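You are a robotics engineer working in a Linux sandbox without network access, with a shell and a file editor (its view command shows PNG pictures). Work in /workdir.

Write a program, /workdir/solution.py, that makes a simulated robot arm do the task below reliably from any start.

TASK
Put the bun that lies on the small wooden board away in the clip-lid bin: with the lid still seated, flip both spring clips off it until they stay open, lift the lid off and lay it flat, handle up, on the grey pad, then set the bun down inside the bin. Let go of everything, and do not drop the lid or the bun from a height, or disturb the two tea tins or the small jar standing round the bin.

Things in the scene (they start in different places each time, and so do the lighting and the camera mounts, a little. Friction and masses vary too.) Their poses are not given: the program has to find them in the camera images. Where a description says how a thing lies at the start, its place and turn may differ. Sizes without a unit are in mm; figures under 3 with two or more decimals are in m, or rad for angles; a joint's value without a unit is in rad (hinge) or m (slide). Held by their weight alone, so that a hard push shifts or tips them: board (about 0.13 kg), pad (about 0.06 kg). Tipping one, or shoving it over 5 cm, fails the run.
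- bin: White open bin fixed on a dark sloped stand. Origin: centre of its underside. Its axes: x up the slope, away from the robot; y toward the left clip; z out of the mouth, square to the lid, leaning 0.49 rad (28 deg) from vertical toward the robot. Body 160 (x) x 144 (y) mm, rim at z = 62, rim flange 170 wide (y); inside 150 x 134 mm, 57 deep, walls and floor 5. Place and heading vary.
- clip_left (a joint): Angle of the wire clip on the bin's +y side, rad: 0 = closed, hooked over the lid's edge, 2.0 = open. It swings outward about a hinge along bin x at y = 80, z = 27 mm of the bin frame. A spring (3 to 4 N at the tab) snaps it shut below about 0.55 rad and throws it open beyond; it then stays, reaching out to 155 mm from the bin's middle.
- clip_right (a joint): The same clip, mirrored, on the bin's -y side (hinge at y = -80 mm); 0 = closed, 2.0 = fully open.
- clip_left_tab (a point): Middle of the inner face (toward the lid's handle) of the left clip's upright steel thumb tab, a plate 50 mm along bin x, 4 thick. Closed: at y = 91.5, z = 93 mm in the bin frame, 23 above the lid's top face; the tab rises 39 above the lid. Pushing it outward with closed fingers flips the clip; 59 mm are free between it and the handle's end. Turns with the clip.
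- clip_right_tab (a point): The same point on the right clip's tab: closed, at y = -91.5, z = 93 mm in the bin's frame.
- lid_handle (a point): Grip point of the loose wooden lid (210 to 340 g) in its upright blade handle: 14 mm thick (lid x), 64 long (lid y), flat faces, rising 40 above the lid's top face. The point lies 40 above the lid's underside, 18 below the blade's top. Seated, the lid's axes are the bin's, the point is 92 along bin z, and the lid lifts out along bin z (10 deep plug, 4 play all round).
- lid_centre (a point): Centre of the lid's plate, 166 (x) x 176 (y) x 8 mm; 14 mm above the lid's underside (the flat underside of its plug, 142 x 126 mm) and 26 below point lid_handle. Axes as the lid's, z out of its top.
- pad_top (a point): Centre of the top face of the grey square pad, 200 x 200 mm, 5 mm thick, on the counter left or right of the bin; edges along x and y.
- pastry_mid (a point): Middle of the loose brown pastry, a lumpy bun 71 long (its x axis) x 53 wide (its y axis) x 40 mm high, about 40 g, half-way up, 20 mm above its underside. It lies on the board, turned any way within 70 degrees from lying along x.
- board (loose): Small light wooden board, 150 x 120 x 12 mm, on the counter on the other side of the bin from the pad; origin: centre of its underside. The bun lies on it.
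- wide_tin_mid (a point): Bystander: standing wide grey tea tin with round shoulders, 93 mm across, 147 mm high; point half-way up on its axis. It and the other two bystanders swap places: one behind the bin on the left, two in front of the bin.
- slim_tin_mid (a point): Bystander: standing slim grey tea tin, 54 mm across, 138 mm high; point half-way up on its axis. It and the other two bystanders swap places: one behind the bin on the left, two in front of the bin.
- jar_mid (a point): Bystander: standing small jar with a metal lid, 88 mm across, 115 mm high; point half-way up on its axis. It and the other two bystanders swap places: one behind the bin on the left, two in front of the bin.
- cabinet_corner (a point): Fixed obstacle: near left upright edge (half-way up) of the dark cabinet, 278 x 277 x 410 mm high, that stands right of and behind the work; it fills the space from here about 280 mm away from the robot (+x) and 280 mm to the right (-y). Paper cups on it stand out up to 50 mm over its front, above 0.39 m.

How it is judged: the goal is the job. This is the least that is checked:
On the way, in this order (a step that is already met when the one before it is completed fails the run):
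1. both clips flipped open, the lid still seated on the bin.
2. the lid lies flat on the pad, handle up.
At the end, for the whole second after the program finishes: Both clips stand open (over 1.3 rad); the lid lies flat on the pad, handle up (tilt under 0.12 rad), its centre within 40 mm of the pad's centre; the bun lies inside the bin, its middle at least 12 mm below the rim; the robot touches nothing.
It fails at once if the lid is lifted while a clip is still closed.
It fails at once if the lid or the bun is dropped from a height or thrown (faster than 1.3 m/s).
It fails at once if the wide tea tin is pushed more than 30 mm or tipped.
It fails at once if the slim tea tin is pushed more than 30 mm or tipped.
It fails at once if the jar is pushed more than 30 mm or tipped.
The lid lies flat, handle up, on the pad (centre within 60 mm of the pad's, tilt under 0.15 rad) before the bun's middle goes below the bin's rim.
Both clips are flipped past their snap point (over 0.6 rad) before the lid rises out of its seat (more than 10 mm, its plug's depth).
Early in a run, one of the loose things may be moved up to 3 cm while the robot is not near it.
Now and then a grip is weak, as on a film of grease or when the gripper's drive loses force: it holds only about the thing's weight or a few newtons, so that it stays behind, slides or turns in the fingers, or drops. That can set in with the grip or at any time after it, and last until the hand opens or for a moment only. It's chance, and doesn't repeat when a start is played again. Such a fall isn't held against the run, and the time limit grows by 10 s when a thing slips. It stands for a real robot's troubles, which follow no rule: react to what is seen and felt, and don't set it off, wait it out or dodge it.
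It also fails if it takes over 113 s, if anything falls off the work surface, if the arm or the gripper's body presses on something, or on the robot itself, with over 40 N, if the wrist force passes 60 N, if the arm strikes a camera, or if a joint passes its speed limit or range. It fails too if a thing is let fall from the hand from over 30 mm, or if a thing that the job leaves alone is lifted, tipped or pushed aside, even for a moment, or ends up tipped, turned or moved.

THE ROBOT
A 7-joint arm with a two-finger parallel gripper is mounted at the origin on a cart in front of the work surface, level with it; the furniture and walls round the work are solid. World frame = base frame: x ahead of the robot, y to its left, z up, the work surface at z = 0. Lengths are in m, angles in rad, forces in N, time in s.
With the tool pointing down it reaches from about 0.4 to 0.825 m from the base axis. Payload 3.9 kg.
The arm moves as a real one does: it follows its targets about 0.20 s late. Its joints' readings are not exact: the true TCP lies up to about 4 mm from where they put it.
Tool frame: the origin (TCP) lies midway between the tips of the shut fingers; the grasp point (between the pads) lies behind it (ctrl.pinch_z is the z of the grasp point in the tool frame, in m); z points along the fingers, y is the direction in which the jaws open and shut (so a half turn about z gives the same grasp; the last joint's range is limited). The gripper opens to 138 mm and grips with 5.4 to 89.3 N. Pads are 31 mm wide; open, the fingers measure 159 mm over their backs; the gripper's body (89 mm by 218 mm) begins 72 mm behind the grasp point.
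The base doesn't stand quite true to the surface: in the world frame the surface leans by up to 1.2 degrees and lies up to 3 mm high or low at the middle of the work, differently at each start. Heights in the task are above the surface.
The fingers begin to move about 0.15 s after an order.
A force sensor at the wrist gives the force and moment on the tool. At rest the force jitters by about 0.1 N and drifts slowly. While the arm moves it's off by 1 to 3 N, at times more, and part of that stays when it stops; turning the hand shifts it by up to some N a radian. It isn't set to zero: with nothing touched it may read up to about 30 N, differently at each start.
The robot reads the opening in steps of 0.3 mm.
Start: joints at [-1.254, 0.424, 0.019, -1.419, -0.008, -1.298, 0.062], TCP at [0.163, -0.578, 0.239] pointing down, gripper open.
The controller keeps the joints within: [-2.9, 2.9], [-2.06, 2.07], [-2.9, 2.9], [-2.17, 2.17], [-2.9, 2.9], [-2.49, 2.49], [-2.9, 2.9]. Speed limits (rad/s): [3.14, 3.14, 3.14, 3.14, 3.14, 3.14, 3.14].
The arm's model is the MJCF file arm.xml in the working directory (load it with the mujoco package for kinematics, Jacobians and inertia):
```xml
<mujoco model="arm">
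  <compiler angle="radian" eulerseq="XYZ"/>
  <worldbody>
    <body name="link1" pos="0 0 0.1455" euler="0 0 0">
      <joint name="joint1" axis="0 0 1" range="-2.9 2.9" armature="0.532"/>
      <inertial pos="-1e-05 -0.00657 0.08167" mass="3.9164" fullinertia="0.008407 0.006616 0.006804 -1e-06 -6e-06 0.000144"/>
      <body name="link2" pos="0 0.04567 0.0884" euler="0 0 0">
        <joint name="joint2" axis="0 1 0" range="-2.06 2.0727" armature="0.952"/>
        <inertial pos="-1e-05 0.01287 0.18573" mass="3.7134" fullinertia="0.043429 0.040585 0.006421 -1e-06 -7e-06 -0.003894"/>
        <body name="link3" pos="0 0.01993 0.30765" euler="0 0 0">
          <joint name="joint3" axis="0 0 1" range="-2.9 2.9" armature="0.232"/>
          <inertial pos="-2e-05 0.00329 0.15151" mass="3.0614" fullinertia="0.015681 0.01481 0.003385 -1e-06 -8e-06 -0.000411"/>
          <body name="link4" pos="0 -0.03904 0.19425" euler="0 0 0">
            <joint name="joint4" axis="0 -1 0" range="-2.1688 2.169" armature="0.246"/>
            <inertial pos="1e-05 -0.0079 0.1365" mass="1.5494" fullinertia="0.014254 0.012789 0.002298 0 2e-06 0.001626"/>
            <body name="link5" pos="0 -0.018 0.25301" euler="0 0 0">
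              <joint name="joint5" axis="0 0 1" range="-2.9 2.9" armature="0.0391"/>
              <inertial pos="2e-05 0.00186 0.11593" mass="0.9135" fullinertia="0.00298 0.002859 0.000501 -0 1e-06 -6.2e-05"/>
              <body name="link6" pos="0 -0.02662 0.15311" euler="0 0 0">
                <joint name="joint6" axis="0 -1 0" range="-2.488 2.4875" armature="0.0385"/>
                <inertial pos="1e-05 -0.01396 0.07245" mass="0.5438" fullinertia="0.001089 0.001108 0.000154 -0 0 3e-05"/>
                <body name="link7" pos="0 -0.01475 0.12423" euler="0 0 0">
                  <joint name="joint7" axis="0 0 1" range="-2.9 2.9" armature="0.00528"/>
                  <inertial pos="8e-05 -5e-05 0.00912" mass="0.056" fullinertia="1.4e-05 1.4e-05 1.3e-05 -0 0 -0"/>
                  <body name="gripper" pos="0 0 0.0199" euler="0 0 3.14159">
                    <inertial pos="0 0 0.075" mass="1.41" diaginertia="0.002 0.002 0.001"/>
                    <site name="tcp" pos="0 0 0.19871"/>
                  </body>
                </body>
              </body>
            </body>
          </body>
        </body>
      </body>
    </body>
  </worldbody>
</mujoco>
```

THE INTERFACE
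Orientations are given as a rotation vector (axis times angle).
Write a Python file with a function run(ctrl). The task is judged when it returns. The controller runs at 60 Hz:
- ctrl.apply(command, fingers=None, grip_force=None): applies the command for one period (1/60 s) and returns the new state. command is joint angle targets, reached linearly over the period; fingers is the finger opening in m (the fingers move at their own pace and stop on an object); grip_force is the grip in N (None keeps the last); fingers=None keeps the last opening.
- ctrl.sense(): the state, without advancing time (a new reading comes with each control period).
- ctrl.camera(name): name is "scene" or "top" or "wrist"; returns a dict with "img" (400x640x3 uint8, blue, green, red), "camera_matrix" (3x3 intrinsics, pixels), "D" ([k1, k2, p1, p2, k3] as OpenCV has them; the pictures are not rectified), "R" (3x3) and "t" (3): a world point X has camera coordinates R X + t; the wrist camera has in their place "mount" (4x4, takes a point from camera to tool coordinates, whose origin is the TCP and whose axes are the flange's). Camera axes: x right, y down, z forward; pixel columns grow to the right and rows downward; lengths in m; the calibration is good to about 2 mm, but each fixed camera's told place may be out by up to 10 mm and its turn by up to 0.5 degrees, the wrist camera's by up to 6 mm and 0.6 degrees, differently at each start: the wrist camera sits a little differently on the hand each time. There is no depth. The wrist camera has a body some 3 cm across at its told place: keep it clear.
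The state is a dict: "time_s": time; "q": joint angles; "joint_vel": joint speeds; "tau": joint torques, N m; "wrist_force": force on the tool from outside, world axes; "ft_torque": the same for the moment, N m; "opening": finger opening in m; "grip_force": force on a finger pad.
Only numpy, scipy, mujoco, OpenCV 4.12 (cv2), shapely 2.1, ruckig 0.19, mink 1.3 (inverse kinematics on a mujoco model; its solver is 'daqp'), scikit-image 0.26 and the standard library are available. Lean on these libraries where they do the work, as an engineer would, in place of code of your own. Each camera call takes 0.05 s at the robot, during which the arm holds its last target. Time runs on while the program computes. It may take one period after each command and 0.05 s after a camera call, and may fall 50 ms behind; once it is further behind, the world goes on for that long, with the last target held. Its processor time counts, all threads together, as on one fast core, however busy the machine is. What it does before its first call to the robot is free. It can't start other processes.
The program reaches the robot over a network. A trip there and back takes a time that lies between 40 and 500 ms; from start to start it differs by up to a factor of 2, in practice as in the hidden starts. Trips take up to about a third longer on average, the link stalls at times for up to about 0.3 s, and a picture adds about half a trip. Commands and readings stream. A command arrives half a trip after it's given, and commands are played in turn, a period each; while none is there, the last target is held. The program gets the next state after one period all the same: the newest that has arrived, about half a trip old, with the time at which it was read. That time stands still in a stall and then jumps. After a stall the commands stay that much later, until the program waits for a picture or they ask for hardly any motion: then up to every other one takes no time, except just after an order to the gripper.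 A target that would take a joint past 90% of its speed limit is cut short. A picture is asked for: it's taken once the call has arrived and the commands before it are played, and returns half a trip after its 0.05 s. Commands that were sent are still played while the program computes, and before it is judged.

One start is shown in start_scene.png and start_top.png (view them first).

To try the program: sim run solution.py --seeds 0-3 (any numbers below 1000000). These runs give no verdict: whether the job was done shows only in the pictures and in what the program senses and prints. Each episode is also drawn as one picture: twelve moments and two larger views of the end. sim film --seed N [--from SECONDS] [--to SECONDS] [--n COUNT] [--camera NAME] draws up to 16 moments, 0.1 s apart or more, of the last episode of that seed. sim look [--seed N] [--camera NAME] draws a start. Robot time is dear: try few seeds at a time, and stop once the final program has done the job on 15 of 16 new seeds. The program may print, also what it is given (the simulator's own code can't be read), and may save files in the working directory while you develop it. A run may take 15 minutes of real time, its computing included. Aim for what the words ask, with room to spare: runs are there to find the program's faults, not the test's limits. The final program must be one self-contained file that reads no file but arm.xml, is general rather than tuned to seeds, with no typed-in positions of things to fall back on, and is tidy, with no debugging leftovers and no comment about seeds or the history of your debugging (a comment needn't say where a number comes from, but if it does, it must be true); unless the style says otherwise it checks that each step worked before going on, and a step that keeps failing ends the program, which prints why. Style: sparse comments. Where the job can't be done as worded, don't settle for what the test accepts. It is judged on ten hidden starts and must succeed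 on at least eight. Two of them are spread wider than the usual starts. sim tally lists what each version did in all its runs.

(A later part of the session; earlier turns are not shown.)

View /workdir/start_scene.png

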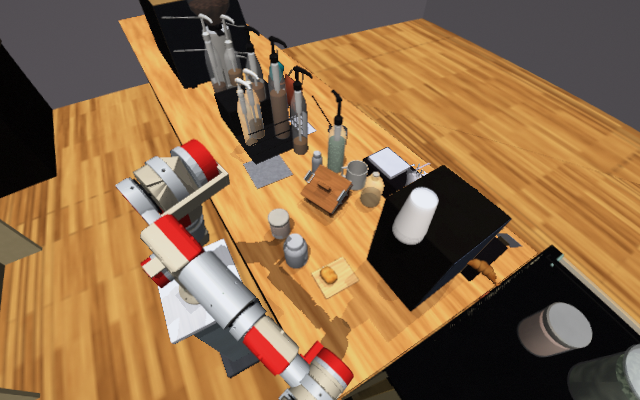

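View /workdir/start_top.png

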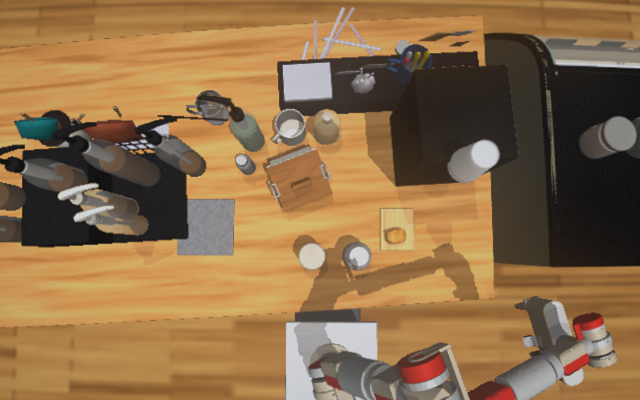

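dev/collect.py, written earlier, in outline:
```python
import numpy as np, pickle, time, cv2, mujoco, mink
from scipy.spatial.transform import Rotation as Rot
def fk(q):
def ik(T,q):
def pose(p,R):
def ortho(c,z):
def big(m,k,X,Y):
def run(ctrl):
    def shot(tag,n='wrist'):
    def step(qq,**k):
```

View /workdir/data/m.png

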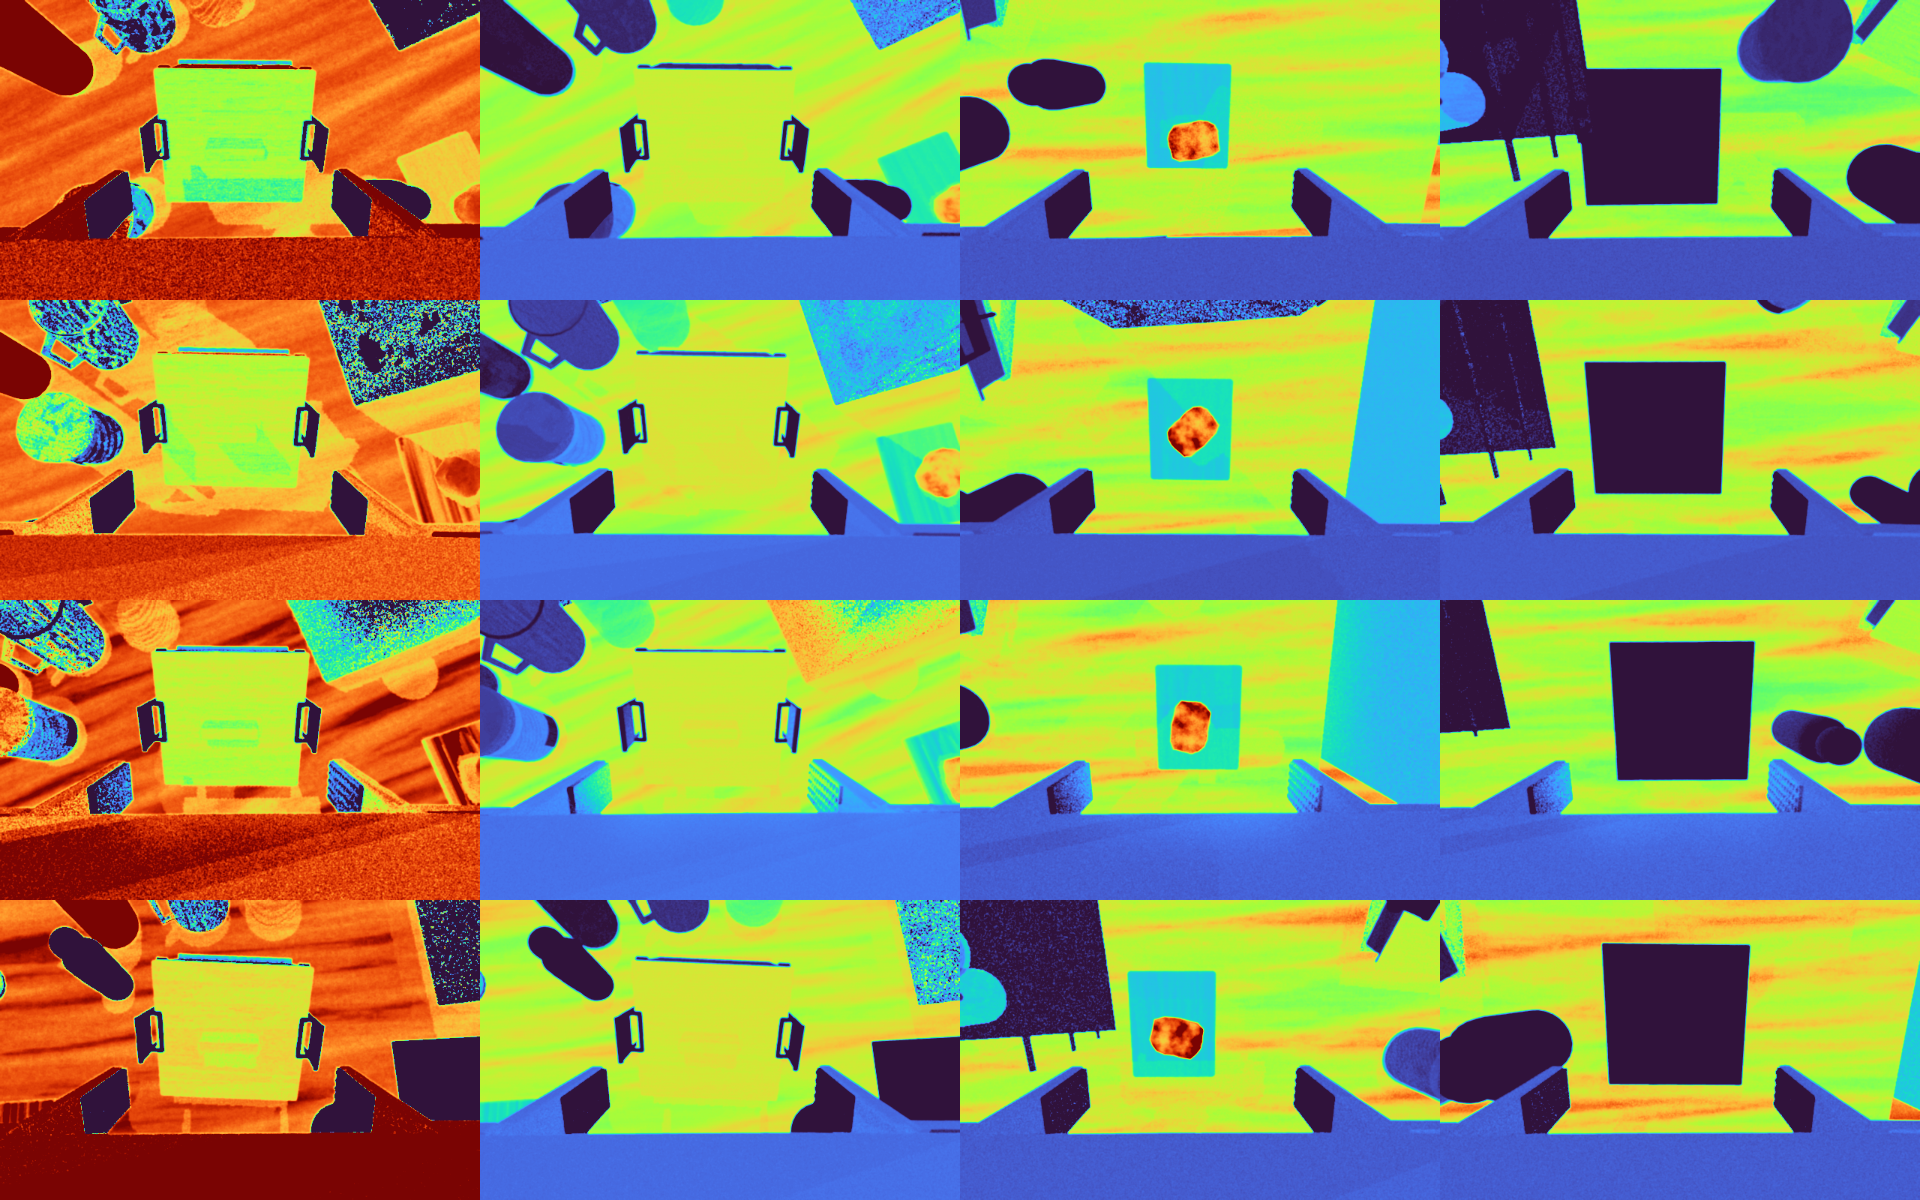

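```bash
cd /workdir; cat > dev/vis.py <<'E'
import cv2, numpy as np
from scipy.optimize import least_squares
from scipy.spatial.transform import Rotation
from functools import cached_property

def pose(p=(0, 0, 0), r=(0, 0, 0)):
    T = np.eye(4)
    T[:3, :3] = cv2.Rodrigues(np.array(r, float))[0]
    T[:3, 3] = p
    return T
def move(T, X): return np.asarray(X) @ T[:3, :3].T + T[:3, 3]
def nudge(T, x): return T @ pose(x[:3], x[3:])
inv=np.linalg.inv

class View:
    def __init__(self, shot, at, tone=None):
        self.K, self.D = np.array(shot['camera_matrix']), np.array(shot['D'])
        self.at = at
        self.img = cv2.GaussianBlur(shot['img'].astype(np.float32), (0, 0), 0.7)
        b, g, r = cv2.split(self.img)
        self.hue = (g - b) / np.maximum(r - b, 8)
        self.warmth = np.log((g + 3) / (b + 3))
        self.light = g
        wood = ((r-b>.4*r)&(g>60))[::4,::4]
        self.tone = tone or (np.median(self.hue[::4,::4][wood]), np.median(self.warmth[::4,::4][wood]))
    def pixels(self, X, at=None):
        c = move(inv(self.at if at is None else at), X)
        u = c[..., :2] / c[..., 2:]
        r2 = (u * u).sum(-1, keepdims=True)
        u = u * (1 + r2 * (self.D[0] + r2 * (self.D[1] + r2 * self.D[4])))
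        return u * self.K[[0, 1], [0, 1]] + self.K[:2, 2]
    def lid(self):
        return soft(self.tone[0] - 0.055 - self.hue, 0.04) * soft(self.warmth - 0.55*self.tone[1], 0.1)*soft(self.hue-self.tone[0]+.24,.04)
    def grey(self):
        return soft(0.45*self.tone[1] - self.warmth, 0.15)*soft(self.light-50,20)
    def board(self):
        return soft(0.8*self.tone[1] - self.warmth, 0.08)*soft(self.warmth-.3*self.tone[1],.08)
    def dark(self):
        return -np.log(self.light+10)/1.0
def soft(x, w): return np.clip(0.5 + x / w, 0, 1).astype(np.float32)
def sample(im, px): 
    px=np.asarray(px,np.float32)
    return cv2.remap(im, px[..., 0], px[..., 1], cv2.INTER_LINEAR, borderValue=0)

def strip(a, b, inward, n):
    P = np.linspace(a, b, n)
    return np.stack([P, P + 1e-2 * (np.array(b) - a), P + 1e-3 * np.array(inward)], 1)

def plate_edges(size, eye, n=22):
    out = []
    for ax in (0, 1):
        for s in (-1, 1):
            e, t = np.eye(3)[ax] * s, np.eye(3)[1 - ax]
            mid = e * size[ax] / 2 + [0, 0, size[2] / 2 * (-1 if eye @ e > size[ax] / 2 else 1)]
            out.append(strip(mid - t * size[1 - ax] * .45, mid + t * size[1 - ax] * .45, -e, n))
    return np.concatenate(out)

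def find_edges(view, member, px, reach):
    p, t = px[:, 0], px[:, 1] - px[:, 0]
    t /= np.linalg.norm(t, axis=1, keepdims=True)
    n = t[:, ::-1] * [1, -1]
    n *= -np.sign(((px[:, 2] - p) * n).sum(1))[:, None]
    s = np.arange(-reach - 4, reach + 4.1, 0.5)
    line = p[:, None] + s[:, None] * n[:, None]
    m = sum(sample(member, line + k * t[:, None]) for k in (-1.5, 0, 1.5)) / 3
    step = cv2.filter2D(m, -1, np.r_[np.ones(6), 0, -np.ones(6)][None] / 6)
    step[:, abs(s) > reach] = 0
    i = (step * (1 - 0.3 * (s / reach) ** 2)).argmax(1)
    rows = np.arange(len(p))
    c = sum(sample(view.img, line + k * t[:, None]) for k in (-1.5, 0, 1.5))
    g = (np.gradient(c, axis=1) ** 2).sum(-1) * (abs(s - s[i, None]) <= 1.6)
    g = g ** 2 + 1e-9
    hit = p + n * ((g @ s) / g.sum(1))[:, None]
    ok = (step[rows, i] > 0.3) & (hit > 3).all(1) & (hit < [636, 396]).all(1)
    return hit, n, ok

def fit(jobs, sigma, reaches, dbg=None):
    """jobs: (view, member, project(x)->pixels Nx3x2)"""
    sigma = np.array(sigma); x = np.zeros(len(sigma))
    for reach in reaches:
        found = [find_edges(v, m, f(x*sigma), reach) for v, m, f in jobs]
        def residual(x):
            r = [((f(x*sigma)[ok, 0] - hit[ok]) * n[ok]).sum(1) for (_, _, f), (hit, n, ok) in zip(jobs, found)]
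            r = np.concatenate(r); c = max(reach / 5, .5)
            return np.r_[np.sign(r) * c * np.sqrt(np.log1p((r / c) ** 2))/1.0, x]
        res = least_squares(residual, x, method='lm', max_nfev=60, ftol=1e-3, xtol=1e-3)
        x = res.x
    r = res.fun[:-len(x)]
    if dbg is not None: dbg+=[found,r]
    return x*sigma, (abs(r) < .65).sum() / sum(len(f[2]) for f in found)

def pad_edges(o, g=(.0155,.003,.040,0.)):
    w,t,L,z0=g; out=[]
    for s in (-1,1):
        y=s*o/2; Y=s*(o/2+t)
        out+=[strip([w,Y,-L+.003],[w,Y,-.003],[-1,0,0],12), strip([w-.002,Y,-L],[-w*.2,Y,-L],[0,0,1],12),
              strip([w-.003,y,z0],[-w+.003,y,z0],[0,0,-1],12), strip([-w,y,-.002],[-w,y,-.018],[1,0,0],8)]
    return np.concatenate(out)
E
cat > dev/a3.py <<'E'
import cv2,numpy as np,pickle,glob,sys,time
sys.path.insert(0,'dev'); from collect import fk; from vis import *
np.set_printoptions(precision=2,suppress=True,linewidth=170)
G0=np.array([.0155,.003,.040,0.]); ims=[]
for k,f in enumerate(sorted(glob.glob('data/col_*'))):
    v,l=pickle.load(open(f,'rb')); d={t:(c,s) for t,n,c,s,q in v}
    jobs=[]
    for t in ('v0','v1','v2','v3','v4','f0.07','pad','bun'):
        c,s=d[t]; V=View(c,np.array(c['mount']))
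        jobs.append((V,V.dark(),lambda x,V=V,o=s['opening']:V.pixels(pad_edges(o,G0+np.r_[x[6:9],0]),nudge(V.at,x[:6]))))
    dbg=[];x,q=fit(jobs,[.0035]*3+[.006]*3+[.002,.002,.005],(14,8,4,2.5),dbg); print(x[:3]*1e3,np.degrees(x[3:6]),(G0[:3]+x[6:])*1e3,q,dbg[1].std())
    im=cv2.resize(d['v0'][0]['img'],None,fx=4,fy=4,interpolation=cv2.INTER_CUBIC)
    for p in jobs[0][2](x)[:,0]: cv2.circle(im,tuple(np.int32(p*4+1.5)),2,(0,255,0),-1)
    h,n,ok=dbg[0][0]
    for p in h[ok]: cv2.circle(im,tuple(np.int32(p*4+1.5)),1,(0,0,255),-1)
    ims.append(im[860:1300,380:2100])
cv2.imwrite('data/m.png',np.vstack(ims))
E
python dev/a3.py
```

View /workdir/data/m.png

```text
[-1.98 -3.43  3.73] [0.07 0.01 0.33] [14.12  2.47 48.9 ] 0.9985795454545454 0.23097033959307567
[ 0.07 -3.85 -0.26] [ 0.05 -0.81 -0.09] [14.16  2.43 48.98] 0.96875 0.2637835385227053
[ 0.57  2.3  -1.31] [ 0.03 -0.29  0.37] [14.17  2.55 48.89] 0.890625 0.22362494589661605
[-3.01 -0.89  7.06] [0.16 0.17 0.06] [14.23  2.1  45.04] 0.9005681818181818 0.30588133763869124
```

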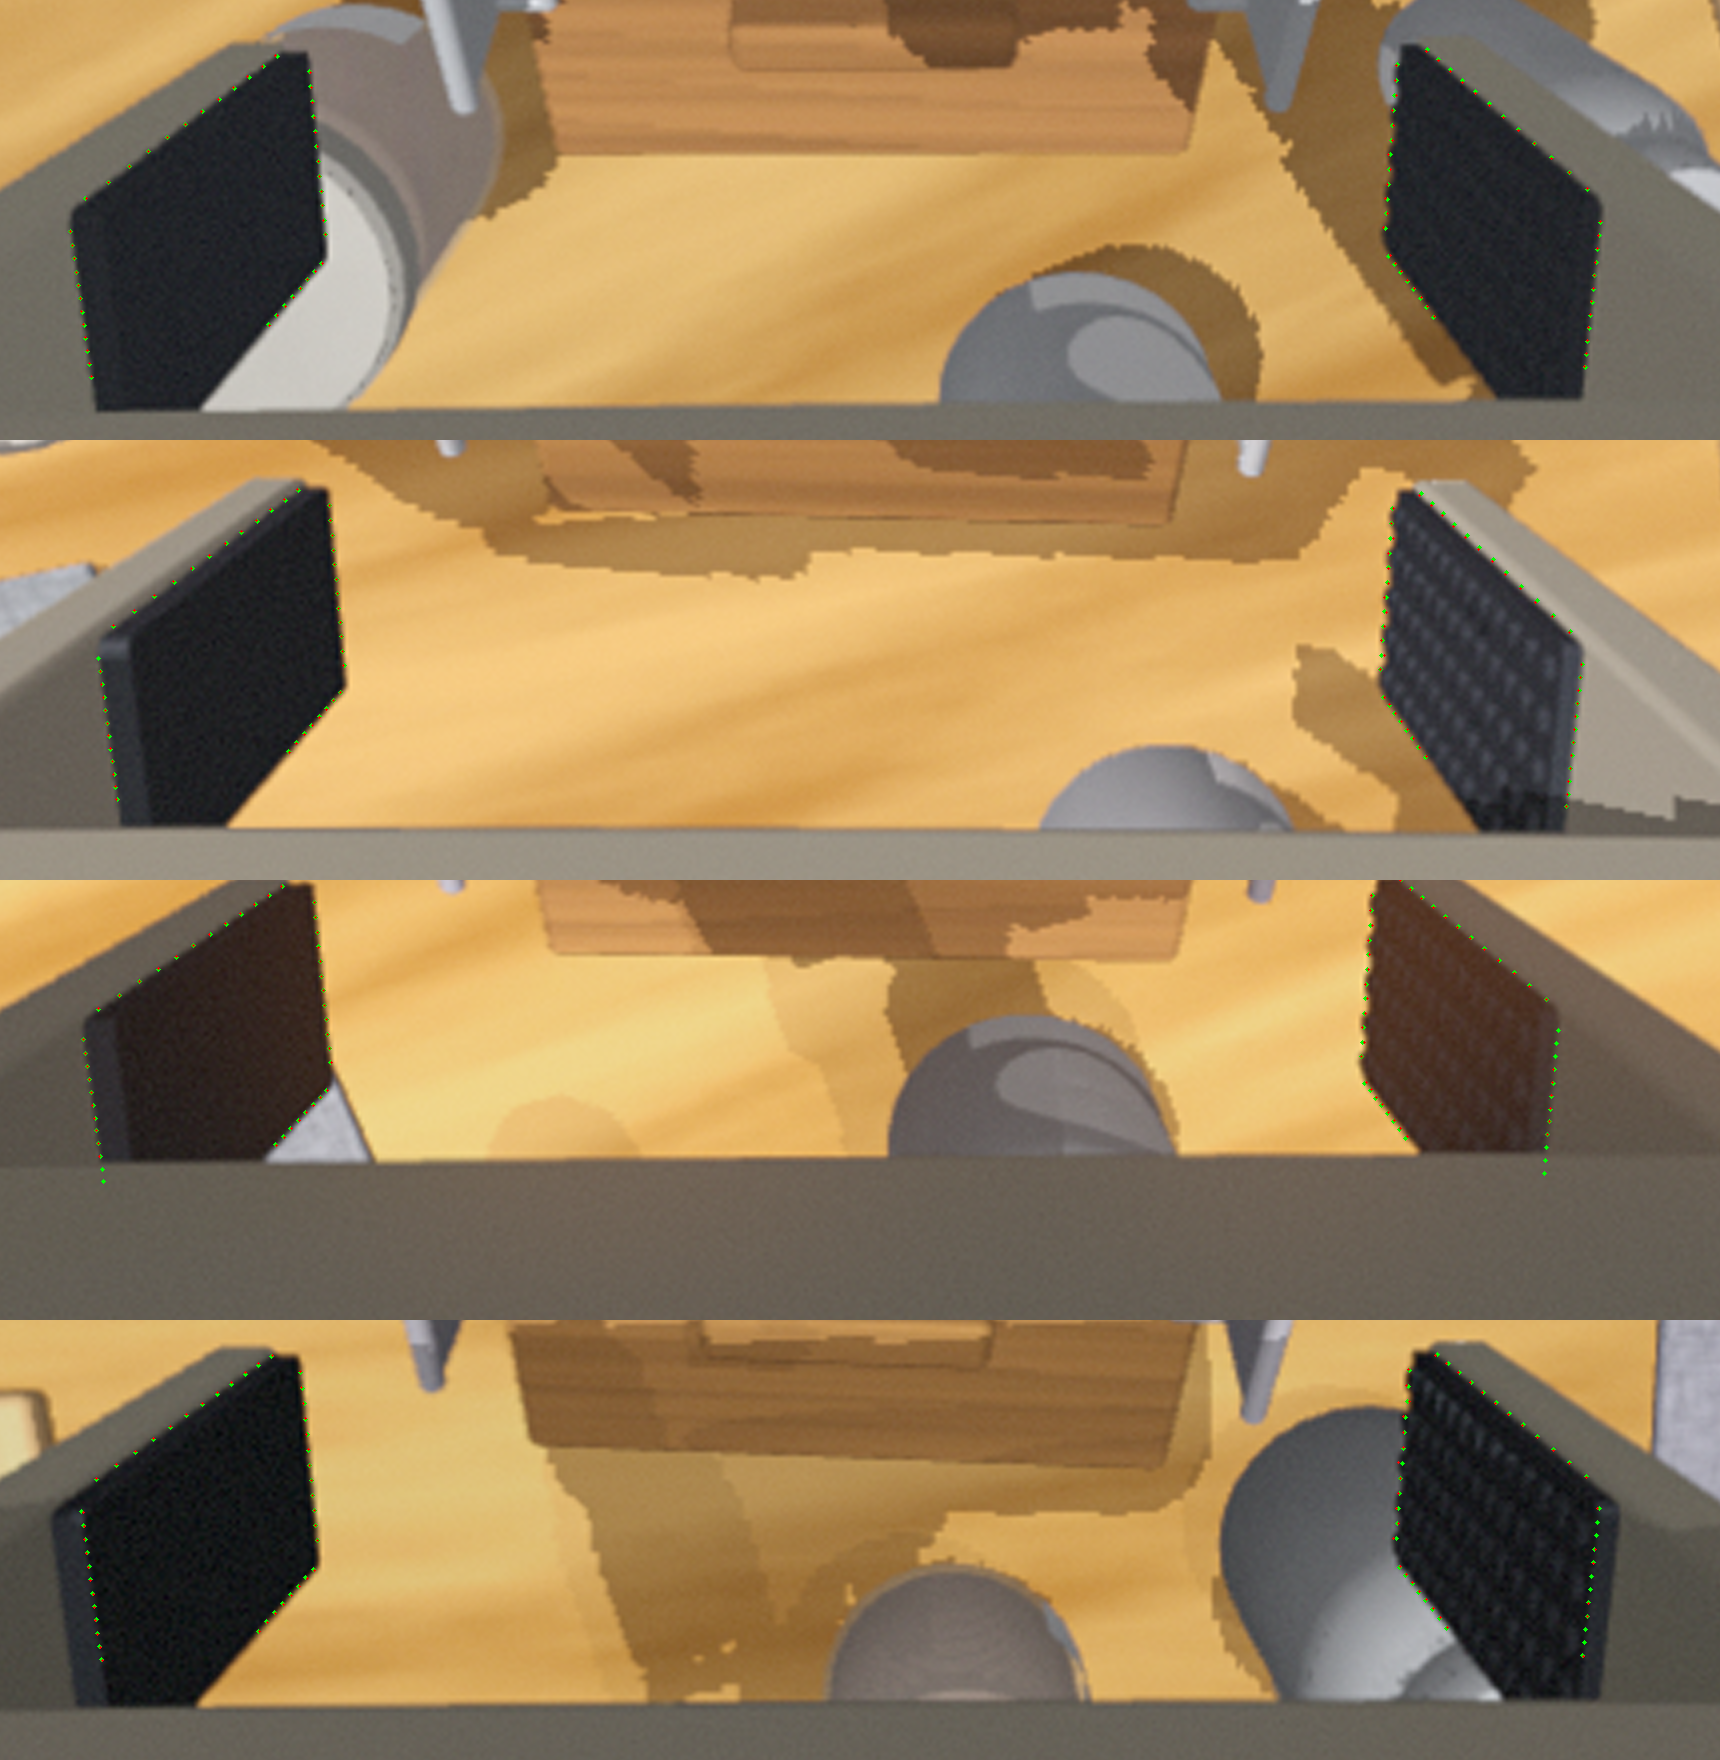

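```bash
cd /workdir; sed -i 's/-np.log(self.light+10)\/1.0/-2*np.log(self.light+60)/; s/g=(.0155,.003,.040,0.)/g=(.01415,.0025,.0489,0.)/; s/-w\*.2,Y/0,Y/' dev/vis.py; cat > dev/a4.py <<'E'
import cv2,numpy as np,pickle,glob,sys,time
sys.path.insert(0,'dev'); from collect import fk; from vis import *
np.set_printoptions(precision=2,suppress=True,linewidth=170)
LID=np.array([.166,.176,.008]); ims=[]
for k,f in enumerate(sorted(glob.glob('data/col_*'))):
    v,l=pickle.load(open(f,'rb')); d={t:(c,s) for t,n,c,s,q in v}
    tags=('v0','v1','v2','v3','v4')
    for t in ('start','v0','v1','pad','v3'):
        c,s=d[t]; V=View(c,np.array(c['mount'])); P=pad_edges(s['opening']);t0=time.time()
        x,q=fit([(V,V.dark(),lambda x:V.pixels(P,nudge(V.at,x)))],[.0035]*3+[.006]*3,(18,8,3)); print(t,x[:3]*1e3,np.degrees(x[3:6]),round(q,2),round(time.time()-t0,3))
    mount=nudge(V.at,x)
    H=fk(d['v0'][1]['q']); T0=pose(H[:3,3]-[0,0,.17],[0,0,np.arctan2(H[1,0],H[0,0])])@pose(r=[0,-.49,0])
    Vs=[]
    for t in tags:
        c,s=d[t]; V=View(c,fk(s['q'])@mount); Vs.append(V); P=plate_edges(LID,(inv(T0)@V.at)[:3,3]);t0=time.time()
        x,q=fit([(V,V.lid(),lambda x:V.pixels(move(nudge(T0,x),P)))],[.02]*3+[.02,.02,.1],(30,12,5,3)); print('  ',t,x[:3]*1e3,np.degrees(x[3:6]),round(q,2),round(time.time()-t0,3),np.round(V.tone,2))
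    T1=nudge(T0,x)
    jobs=[(V,V.lid(),lambda x,V=V,P=plate_edges(LID,(inv(T1)@V.at)[:3,3]):V.pixels(move(nudge(T1,x[:6]),P*(1+np.r_[x[12:14],0]/LID)),nudge(V.at,x[6:12]))) for V in Vs]
    x,q=fit(jobs,[.02]*3+[.02,.02,.1]+[.003]*3+[.005]*3+[.001]*2,(6,3,3)); T2=nudge(T1,x[:6])
    print('BA',(inv(T0)@T2)[:3,3]*1e3,'mount',x[6:9]*1e3,np.degrees(x[9:12]),'size',x[12:]*1e3,round(q,2),'world',T2[:3,3]*1e3,np.arccos(T2[2,2]))
    for t,size,z,mem in (('pad',[.2,.2,.005],.0025,'grey'),('bun',[.15,.12,.012],.006,'board')):
        c,s=d[t]; H=fk(s['q']); V=View(c,H@mount); T=pose([*H[:2,3],z]); m=getattr(V,mem)()
        for rs in ((45,20),(8,3)):
            P=plate_edges(np.array(size),(inv(T)@V.at)[:3,3])
            x,q=fit([(V,m,lambda x:V.pixels(move(nudge(T,x),P)))],[.03,.03,.008,.01,.01,.05],rs); T=nudge(T,x)
        print(t,T[:3,3]*1e3,np.degrees(cv2.Rodrigues(T[:3,:3])[0].ravel()),round(q,2))
E
python dev/a4.py
```

```text
start [-1.87 -3.52  3.71] [ 0.06 -0.02  0.31] 1.0 0.017
v0 [-1.89 -3.5   3.68] [ 0.06 -0.01  0.31] 1.0 0.014
v1 [-1.74 -3.44  3.71] [ 0.07 -0.06  0.31] 1.0 0.018
pad [-2.06 -3.37  3.63] [0.12 0.04 0.28] 1.0 0.018
v3 [-1.82 -3.41  3.68] [ 0.08 -0.04  0.29] 1.0 0.018
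   v0 [-8.95  0.96  3.15] [ 0.59 -0.27 -1.06] 0.88 0.035 [0.61 0.51]
   v1 [-9.56 -0.64  3.65] [ 0.27  0.13 -0.7 ] 0.85 0.031 [0.61 0.5 ]
   v2 [-7.46 -1.14  4.76] [ 1.46  0.32 -0.78] 0.92 0.031 [0.61 0.49]
   v3 [-7.01  0.95  2.86] [ 0.54 -0.18 -0.92] 0.93 0.035 [0.61 0.5 ]
   v4 [-4.64 -0.4   3.01] [ 0.44 -0.05 -0.84] 0.81 0.016 [0.61 0.48]
BA [-5.63 -0.58  8.02] mount [ 0.36 -0.29 -3.75] [-0.16  0.18 -0.09] size [-0.5  -0.54] 0.85 world [577.73  87.33 114.38] 0.49497201956304565
pad [427.66 437.48   5.29] [ 1.07  0.99 -0.22] 0.88
bun [ 395.7  -205.96   -2.3 ] [ 0.42 -0.32 -0.63] 1.0
start [-0.44 -3.92 -0.35] [ 0.06 -0.66 -0.11] 0.99 0.02
v0 [-0.42 -3.89 -0.37] [ 0.06 -0.66 -0.16] 1.0 0.023
v1 [-0.36 -3.69 -0.35] [ 0.07 -0.67  0.01] 0.94 0.022
pad [-0.43 -3.72 -0.36] [ 0.09 -0.66 -0.2 ] 1.0 0.023
v3 [-0.4  -3.67 -0.38] [ 0.09 -0.68 -0.24] 0.99 0.024
   v0 [  1.34   7.29 -12.4 ] [-0.79 -2.61 -0.95] 0.76 0.032 [0.58 0.53]
   v1 [  5.83   7.31 -10.76] [-0.75 -0.98 -0.86] 0.86 0.033 [0.59 0.53]
   v2 [  7.93   6.81 -11.56] [ 0.09 -1.44 -0.81] 0.91 0.045 [0.58 0.52]
   v3 [16.03  8.18 -9.75] [-0.12  0.58 -1.05] 0.57 0.049 [0.57 0.52]
   v4 [  9.78   8.1  -12.45] [ 0.46 -0.8  -0.99] 0.78 0.038 [0.58 0.51]
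BA [ 9.69  7.58 -5.16] mount [ 0.68  0.23 -5.44] [-0.08 -0.01 -0.1 ] size [-1.15 -0.15] 0.76 world [621.63 -22.07 109.98] 0.5043401779575457
pad [465.82 357.97  -6.08] [-0.03 -0.36 -0.35] 0.99
bun [ 490.61 -339.49   -4.27] [ 0.04 -0.23 -0.67] 1.0
start [ 0.61  2.18 -1.2 ] [-0.03 -0.3   0.36] 1.0 0.018
v0 [ 0.6   2.13 -1.2 ] [-0.05 -0.3   0.38] 1.0 0.022
v1 [ 0.5   2.24 -1.27] [ 0.01 -0.27  0.32] 0.9 0.017
pad [ 0.5   2.12 -1.21] [-0.05 -0.27  0.37] 0.99 0.02
v3 [ 0.36  2.24 -1.16] [-0.03 -0.24  0.33] 0.89 0.018
   v0 [ 4.41  2.99 -4.49] [-0.28  0.1  -1.04] 0.88 0.027 [0.62 0.51]
   v1 [ 5.21  0.69 -4.41] [-0.88  0.3  -0.73] 0.91 0.027 [0.62 0.51]
   v2 [ 7.31  0.24 -5.15] [-0.96  0.69 -0.96] 0.85 0.027 [0.61 0.51]
   v3 [ 6.53  2.25 -4.18] [-0.66  0.94 -0.97] 0.91 0.025 [0.61 0.52]
   v4 [ 9.18  2.14 -5.21] [-0.27  0.32 -0.88] 0.8 0.027 [0.6  0.51]
BA [8.64 1.55 0.29] mount [-0.42 -0.4  -4.42] [-0.05  0.22 -0.1 ] size [-0.64 -0.35] 0.8 world [595.03 -52.39 114.36] 0.4889054731111823
pad [458.09 264.5    1.87] [-0.01  0.59 -0.12] 1.0
bun [ 419.25 -397.12    2.4 ] [-0.19  0.73 -0.19] 0.91
start [-1.41 -1.32  7.01] [ 0.06 -0.23  0.22] 0.99 0.022
v0 [-4.27 -0.87  4.35] [ 0.04  0.18 -0.59] 0.84 0.029
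v1 [-1.39 -1.3   6.99] [ 0.06 -0.23  0.22] 1.0 0.023
pad [-1.37 -1.22  6.97] [ 0.08 -0.24  0.22] 1.0 0.031
v3 [-2.   -0.25  2.72] [ 0.07 -0.17 -0.01] 0.67 0.029
   v0 [-4.45  6.74  4.69] [-0.69  0.3  -2.42] 0.89 0.037 [0.62 0.54]
   v1 [-4.43  4.94  5.27] [-1.01  0.49 -2.22] 0.89 0.03 [0.62 0.53]
   v2 [-3.95  4.66  4.4 ] [-1.55  0.87 -2.37] 0.88 0.035 [0.62 0.53]
   v3 [ 4.88  2.33 17.25] [-0.57  1.   -2.42] 0.67 0.046 [0.61 0.55]
   v4 [-1.13  5.74  3.04] [ 0.1   0.54 -2.43] 0.8 0.028 [0.61 0.53]
BA [-2.41  5.34  6.2 ] mount [ 0.23 -0.72 -1.61] [-0.05  0.18 -0.08] size [-0.62  0.12] 0.88 world [583.69 104.62 114.34] 0.4808569567229475
pad [ 478.35 -249.91    5.65] [ 0.42  0.7  -0.5 ] 1.0
bun [443.53 434.63   5.55] [-0.02  0.7   0.16] 1.0
```

```bash
cd /workdir; cat > dev/a5.py <<'E'
import cv2,numpy as np,pickle,glob,sys,time
sys.path.insert(0,'dev'); from collect import fk; from vis import *
from scipy import ndimage
np.set_printoptions(precision=2,suppress=True,linewidth=170)
LID=np.array([.166,.176,.008])
def lidmask(V,T):
    g=np.mgrid[-.05:.05:9j,-.05:.05:9j,0:0:1j].reshape(3,9,9).transpose(1,2,0); px=V.pixels(move(T,g))
    h=np.median(sample(V.hue,px)); w=np.median(sample(V.warmth,px))
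    m=soft(h+.045-V.hue,.04)*soft(V.warmth-.6*w,.1)*soft(V.hue-h+.1,.04)
    k=cv2.morphologyEx((m>.5).astype('u1'),cv2.MORPH_OPEN,np.ones((7,7),'u1')); l,n=ndimage.label(k)
    i=np.bincount(l[px[...,1].astype(int),px[...,0].astype(int)].ravel())[1:].argmax()+1
    return cv2.GaussianBlur(ndimage.binary_fill_holes(l==i).astype('f'),(0,0),.7)
def pads(o,g):
    w,t,L,z0,x0,bump,ins=g; out=[]
    for s in (-1,1):
        y=s*(o/2+ins+(bump if s>0 else 0)); Y=s*(o/2+t)
        out+=[strip([w,Y,-L+.003],[w,Y,-.003],[-1,0,0],12), strip([w-.002,Y,-L],[0.004,Y,-L],[0,0,1],12),
              strip([w-.003,y,0],[-w+.003,y,0],[0,0,-1],12), strip([-w,y,-.002],[-w,y,-.010],[1,0,0],8)]
    return np.concatenate(out)+[x0,0,z0]
G0=np.array([.01415,.0025,.0489,0,0,0,0]); res=[];init=[]
for k,f in enumerate(sorted(glob.glob('data/col_*'))):
    v,l=pickle.load(open(f,'rb')); d={t:(c,s) for t,n,c,s,q in v}
    c,s=d['start']; V=View(c,np.array(c['mount'])); P=pads(s['opening'],G0);M0=V.at
    xm,q=fit([(V,V.dark(),lambda x:V.pixels(P,nudge(V.at,x)))],[.0035]*3+[.006]*3,(18,8,3)); mount=nudge(V.at,xm)
    print('body row',V.pixels([.0445,0,-.141],mount), 230+np.argmax(V.img[230:,230,1]*0+abs(np.gradient(d['bun'][0]['img'][230:,250,2].astype('f')))))
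    H=fk(d['v0'][1]['q']); T0=pose(H[:3,3]-[0,0,.17],[0,0,np.arctan2(H[1,0],H[0,0])])@pose(r=[0,-.49,0]); obs=[];fo=[]
    for t in ('v0','v1','v2','v3','v4'):
        c,s=d[t]; H=fk(s['q']); V=View(c,H@mount); P=plate_edges(LID,(inv(T0)@V.at)[:3,3]); m=lidmask(V,T0);dbg=[]
        x,q=fit([(V,m,lambda x:V.pixels(move(nudge(T0,x),P)))],[.02]*3+[.02,.02,.1],(30,12,5,3),dbg); print('  ',t,x[:3]*1e3,np.degrees(x[3:6]),round(q,2))
        h,n,ok=dbg[0][0]; obs.append((V,H,P[ok,0],h[ok],n[ok]))
    for t in ('start','v1','pad','bun','f0.07'):
        c,s=d[t]; V=View(c,mount); h,n,ok=find_edges(V,V.dark(),V.pixels(pads(s['opening'],G0)),2.5); fo.append((V,s['opening'],h,n,ok))
    res.append((M0,nudge(T0,x),obs,fo)); init+=[*xm,0,0,0,0,0,0]
def R(x):
    g=G0+x[:7]*1e-3; r=[x[:7]/5,x[7:9]]
    for k,(M0,T,obs,fo) in enumerate(res):
        y=x[9+12*k:21+12*k]*1e-3; m=nudge(M0,y[:6]); L=nudge(T,y[6:]); r.append(y[:6]/np.r_[[.003]*3,[.005]*3]*.5)
        for V,H,P,h,n in obs: r.append(((V.pixels(move(L,P*(1+np.r_[x[7:9]*1e-3,0]/LID)),H@m)-h)*n).sum(1))
        for V,o,h,n,ok in fo: r.append(((V.pixels(pads(o,g)[:,0],m)-h)*n).sum(1)[ok])
    return np.concatenate(r)
o=least_squares(R,np.r_[np.zeros(9),np.array(init)*1e3],loss='cauchy',f_scale=.5,diff_step=None,max_nfev=40)
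print(G0*1e3+o.x[:7],o.x[7:9]); y=o.x[9:].reshape(4,12); print(y[:,:3],np.degrees(y[:,3:6]*1e-3)); print([nudge(r[1],a[6:]*1e-3)[2,3] for r,a in zip(res,y)])
E
python dev/a5.py
```

```text
body row [260.95 357.97] 315
   v0 [-27.71  -0.04 -23.35] [ 0.16 -1.48 -6.38] 0.17
   v1 [-9.56 -0.72  3.56] [ 0.13  0.12 -0.66] 0.82
   v2 [-7.45 -1.15  4.83] [ 1.37  0.27 -0.79] 0.82
   v3 [-7.08  0.93  2.82] [ 0.51 -0.15 -0.93] 0.82
   v4 [-4.68 -0.35  3.  ] [ 0.45 -0.06 -0.85] 0.78
body row [257.52 345.51] 311
   v0 [  5.71   7.13 -10.63] [-0.44 -0.89 -1.24] 0.76
   v1 [ 5.89  7.37 -9.97] [-0.94 -0.35 -0.95] 0.74
   v2 [ 8.02  7.03 -9.84] [-0.7   0.27 -1.12] 0.59
   v3 [  7.71   8.11 -10.28] [-0.22 -0.34 -1.01] 0.72
   v4 [ 9.4   7.87 -9.82] [-0.7  -0.33 -1.09] 0.57
body row [248.94 291.9 ] 284
   v0 [ 4.32  3.18 -5.08] [-0.39 -0.01 -1.04] 0.73
   v1 [  2.12   2.58 -11.82] [ 0.81  2.96 -1.6 ] 0.56
   v2 [ 7.15  0.27 -4.9 ] [-0.75  0.85 -0.97] 0.8
   v3 [ 6.65  2.35 -4.08] [-0.48  0.92 -1.02] 0.81
   v4 [ 9.26  1.67 -4.35] [-0.21  0.56 -0.76] 0.72
body row [251.94 350.16] 310
   v0 [-6.59  6.5   0.71] [-0.8   0.35 -2.62] 0.78
   v1 [-6.22  4.98  1.28] [-1.13  0.47 -2.43] 0.82
   v2 [-4.31  4.57  1.33] [-0.66  0.93 -2.56] 0.81
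   v3 [-4.4   6.13  0.53] [-0.35  0.41 -2.65] 0.83
   v4 [-2.21  5.66  0.82] [-0.67  0.35 -2.62] 0.74
[14.15  2.72 48.94 -0.43 -0.22  0.61 -0.08] [-1.72 -1.68]
[[-3.23 -3.5   2.8 ]
 [-0.84 -3.85 -1.21]
 [-0.31  2.88 -2.23]
 [-2.35 -0.99  6.09]] [[-0.02  0.43  0.3 ]
 [-0.01 -0.51 -0.13]
 [ 0.13  0.01  0.37]
 [ 0.09  0.09  0.2 ]]
[np.float64(0.1137405517911212), np.float64(0.10906831456917215), np.float64(0.11366472169371887), np.float64(0.11290882921557531)]
```

```bash
cd /workdir; cat > dev/a6.py <<'E'
exec(open('dev/a5.py').read().split('G0=')[0].replace("h=np.median(sample(V.hue,px))","h=np.percentile(sample(V.hue,px),80)-.01").replace('V.hue-h+.1','V.hue-h+.13'))
ims=[]
for k,f in enumerate(sorted(glob.glob('data/col_*'))[:2]):
    v,l=pickle.load(open(f,'rb')); d={t:(c,s) for t,n,c,s,q in v}
    H=fk(d['v0'][1]['q']); T0=pose(H[:3,3]-[0,0,.17],[0,0,np.arctan2(H[1,0],H[0,0])])@pose(r=[0,-.49,0])
    for t in ('v3','v4'):
        c,s=d[t]; H=fk(s['q']); V=View(c,H@c['mount']); P=plate_edges(LID,(inv(T0)@V.at)[:3,3]); m=lidmask(V,T0);dbg=[]
        x,q=fit([(V,m,lambda x:V.pixels(move(nudge(T0,x),P)))],[.02]*3+[.02,.02,.1],(30,12,5,3),dbg)
        im=cv2.resize(c['img'],None,fx=4,fy=4,interpolation=cv2.INTER_CUBIC)
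        h,n,ok=dbg[0][0]
        for p in V.pixels(move(nudge(T0,x),P))[:,0]: cv2.circle(im,tuple(np.int32(p*4+1.5)),1,(0,255,0),-1)
        for p in h[ok]: cv2.circle(im,tuple(np.int32(p*4+1.5)),1,(255,0,0),-1)
        ims.append(im[230:1190,740:1720])
cv2.imwrite('data/m.png',np.vstack([np.hstack(ims[:2]),np.hstack(ims[2:])]))
E
python dev/a6.py
```

View /workdir/data/m.png

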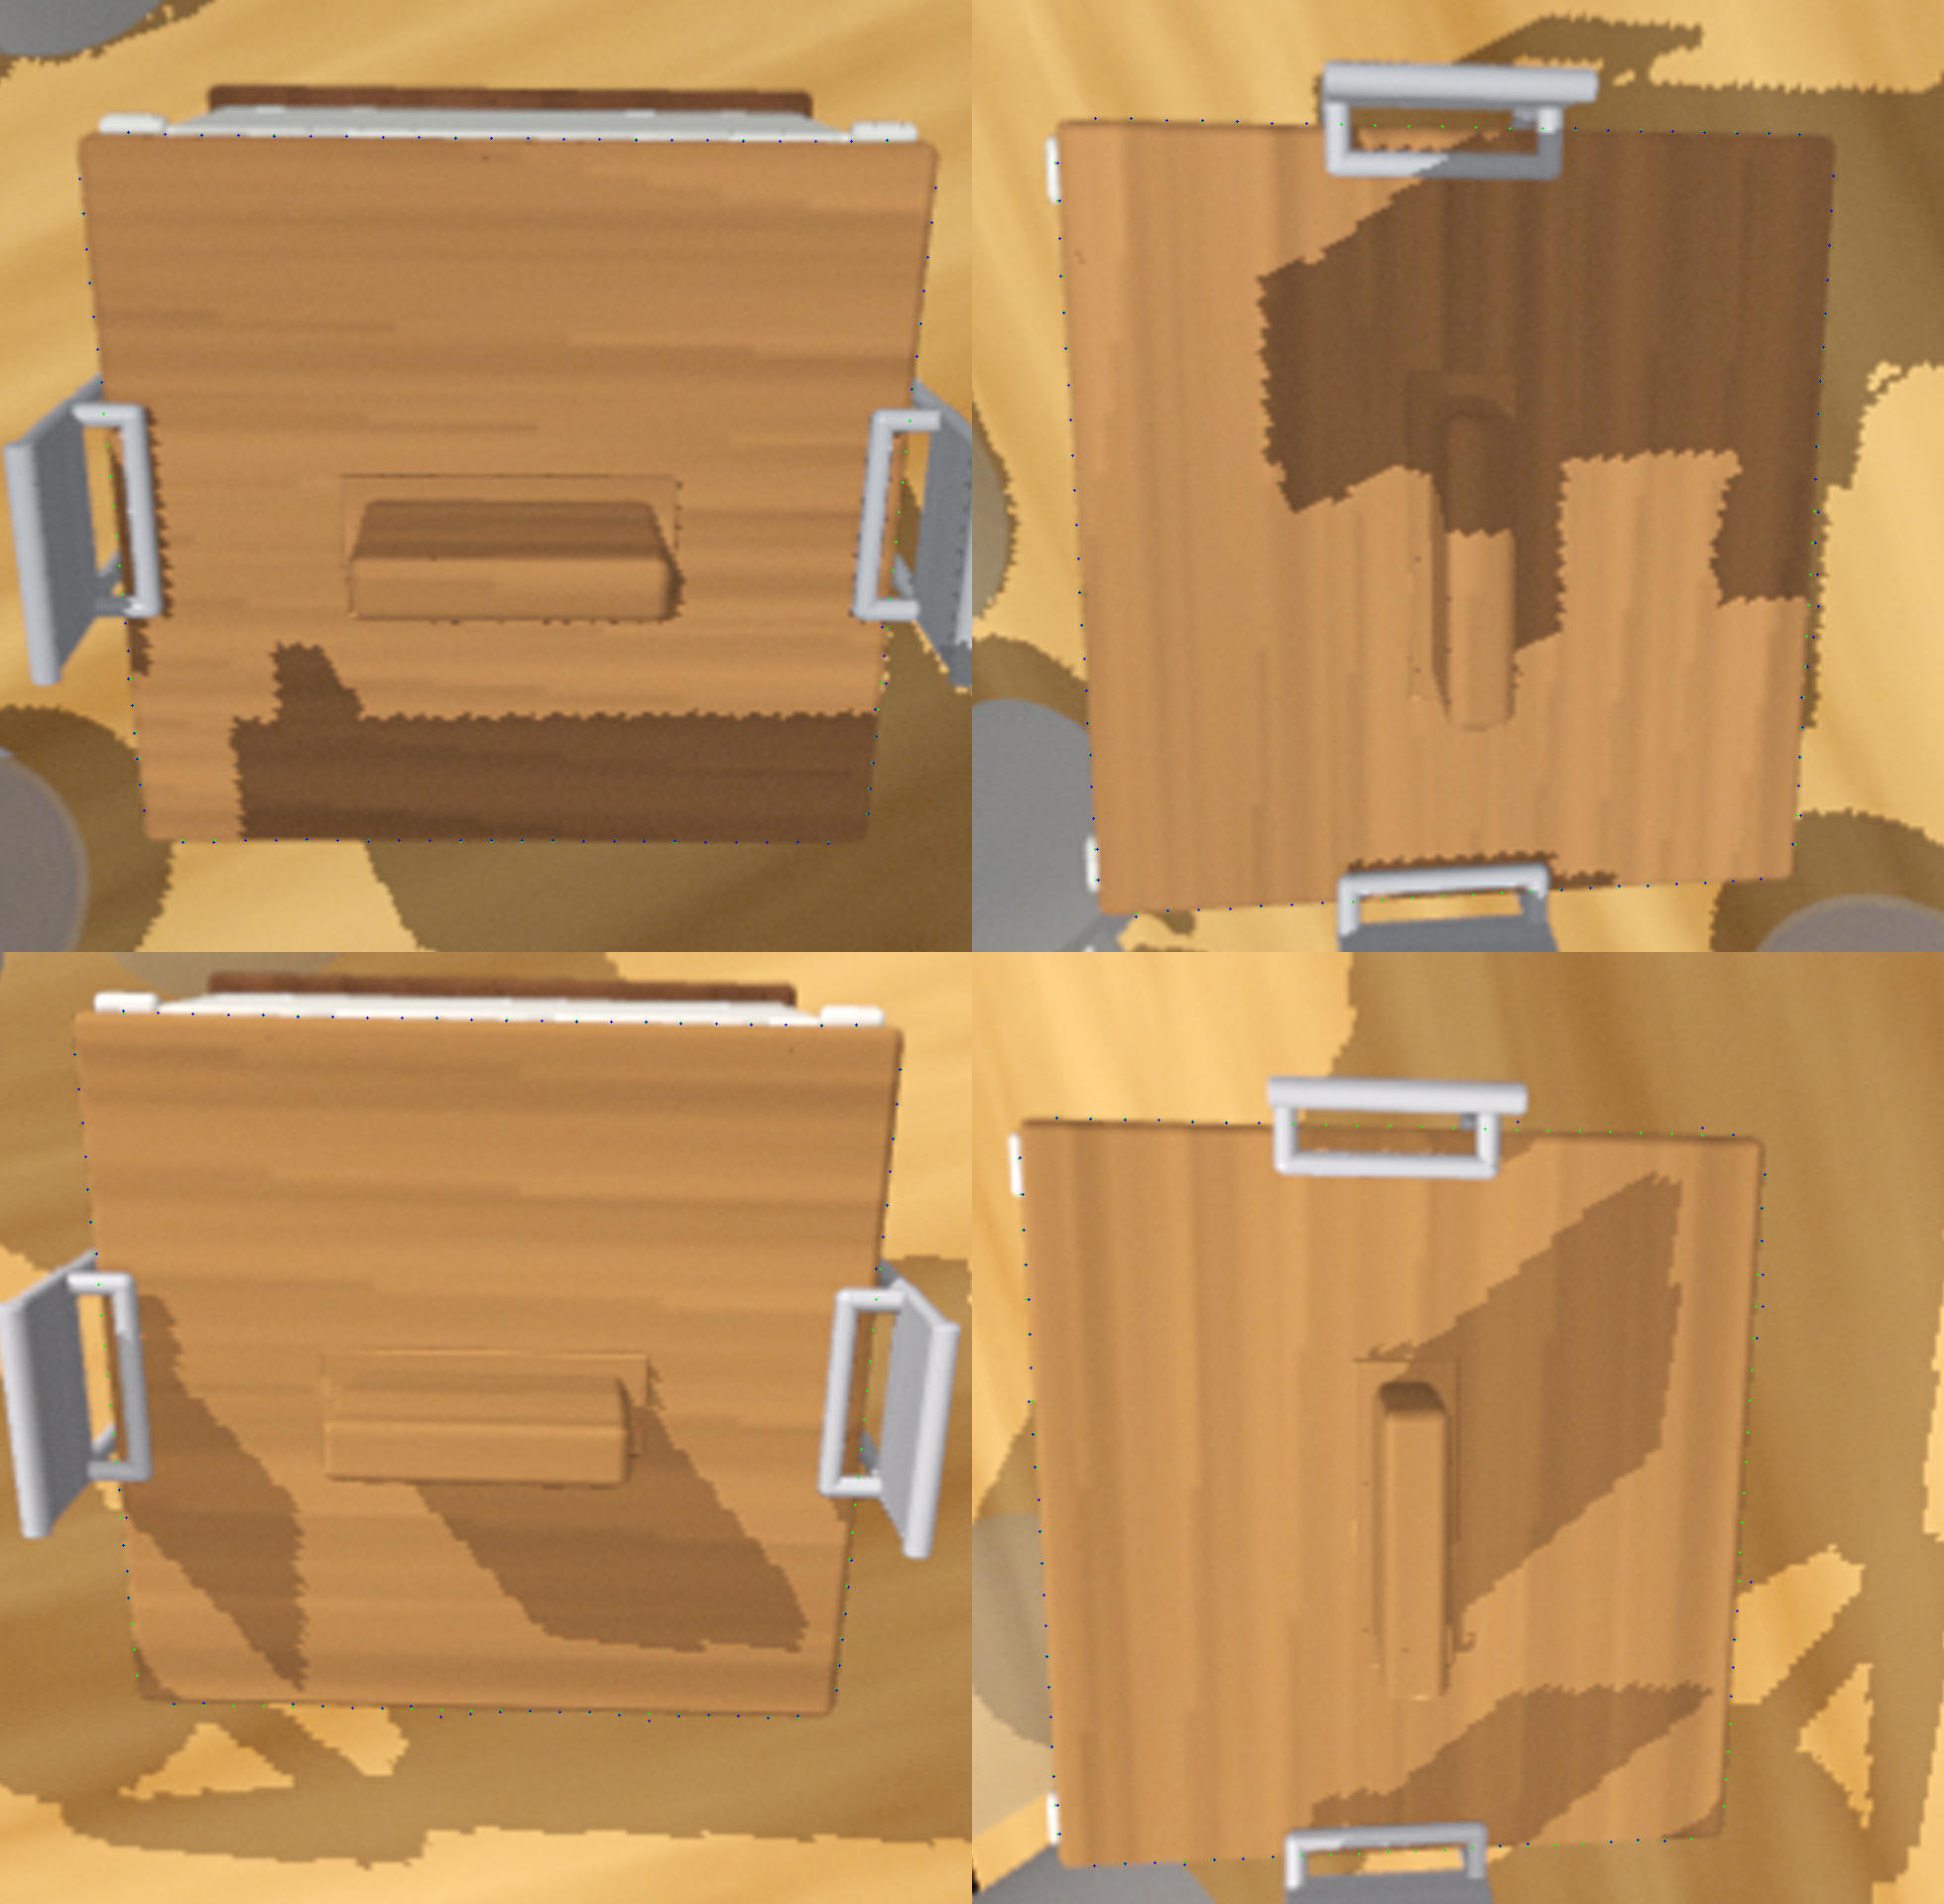

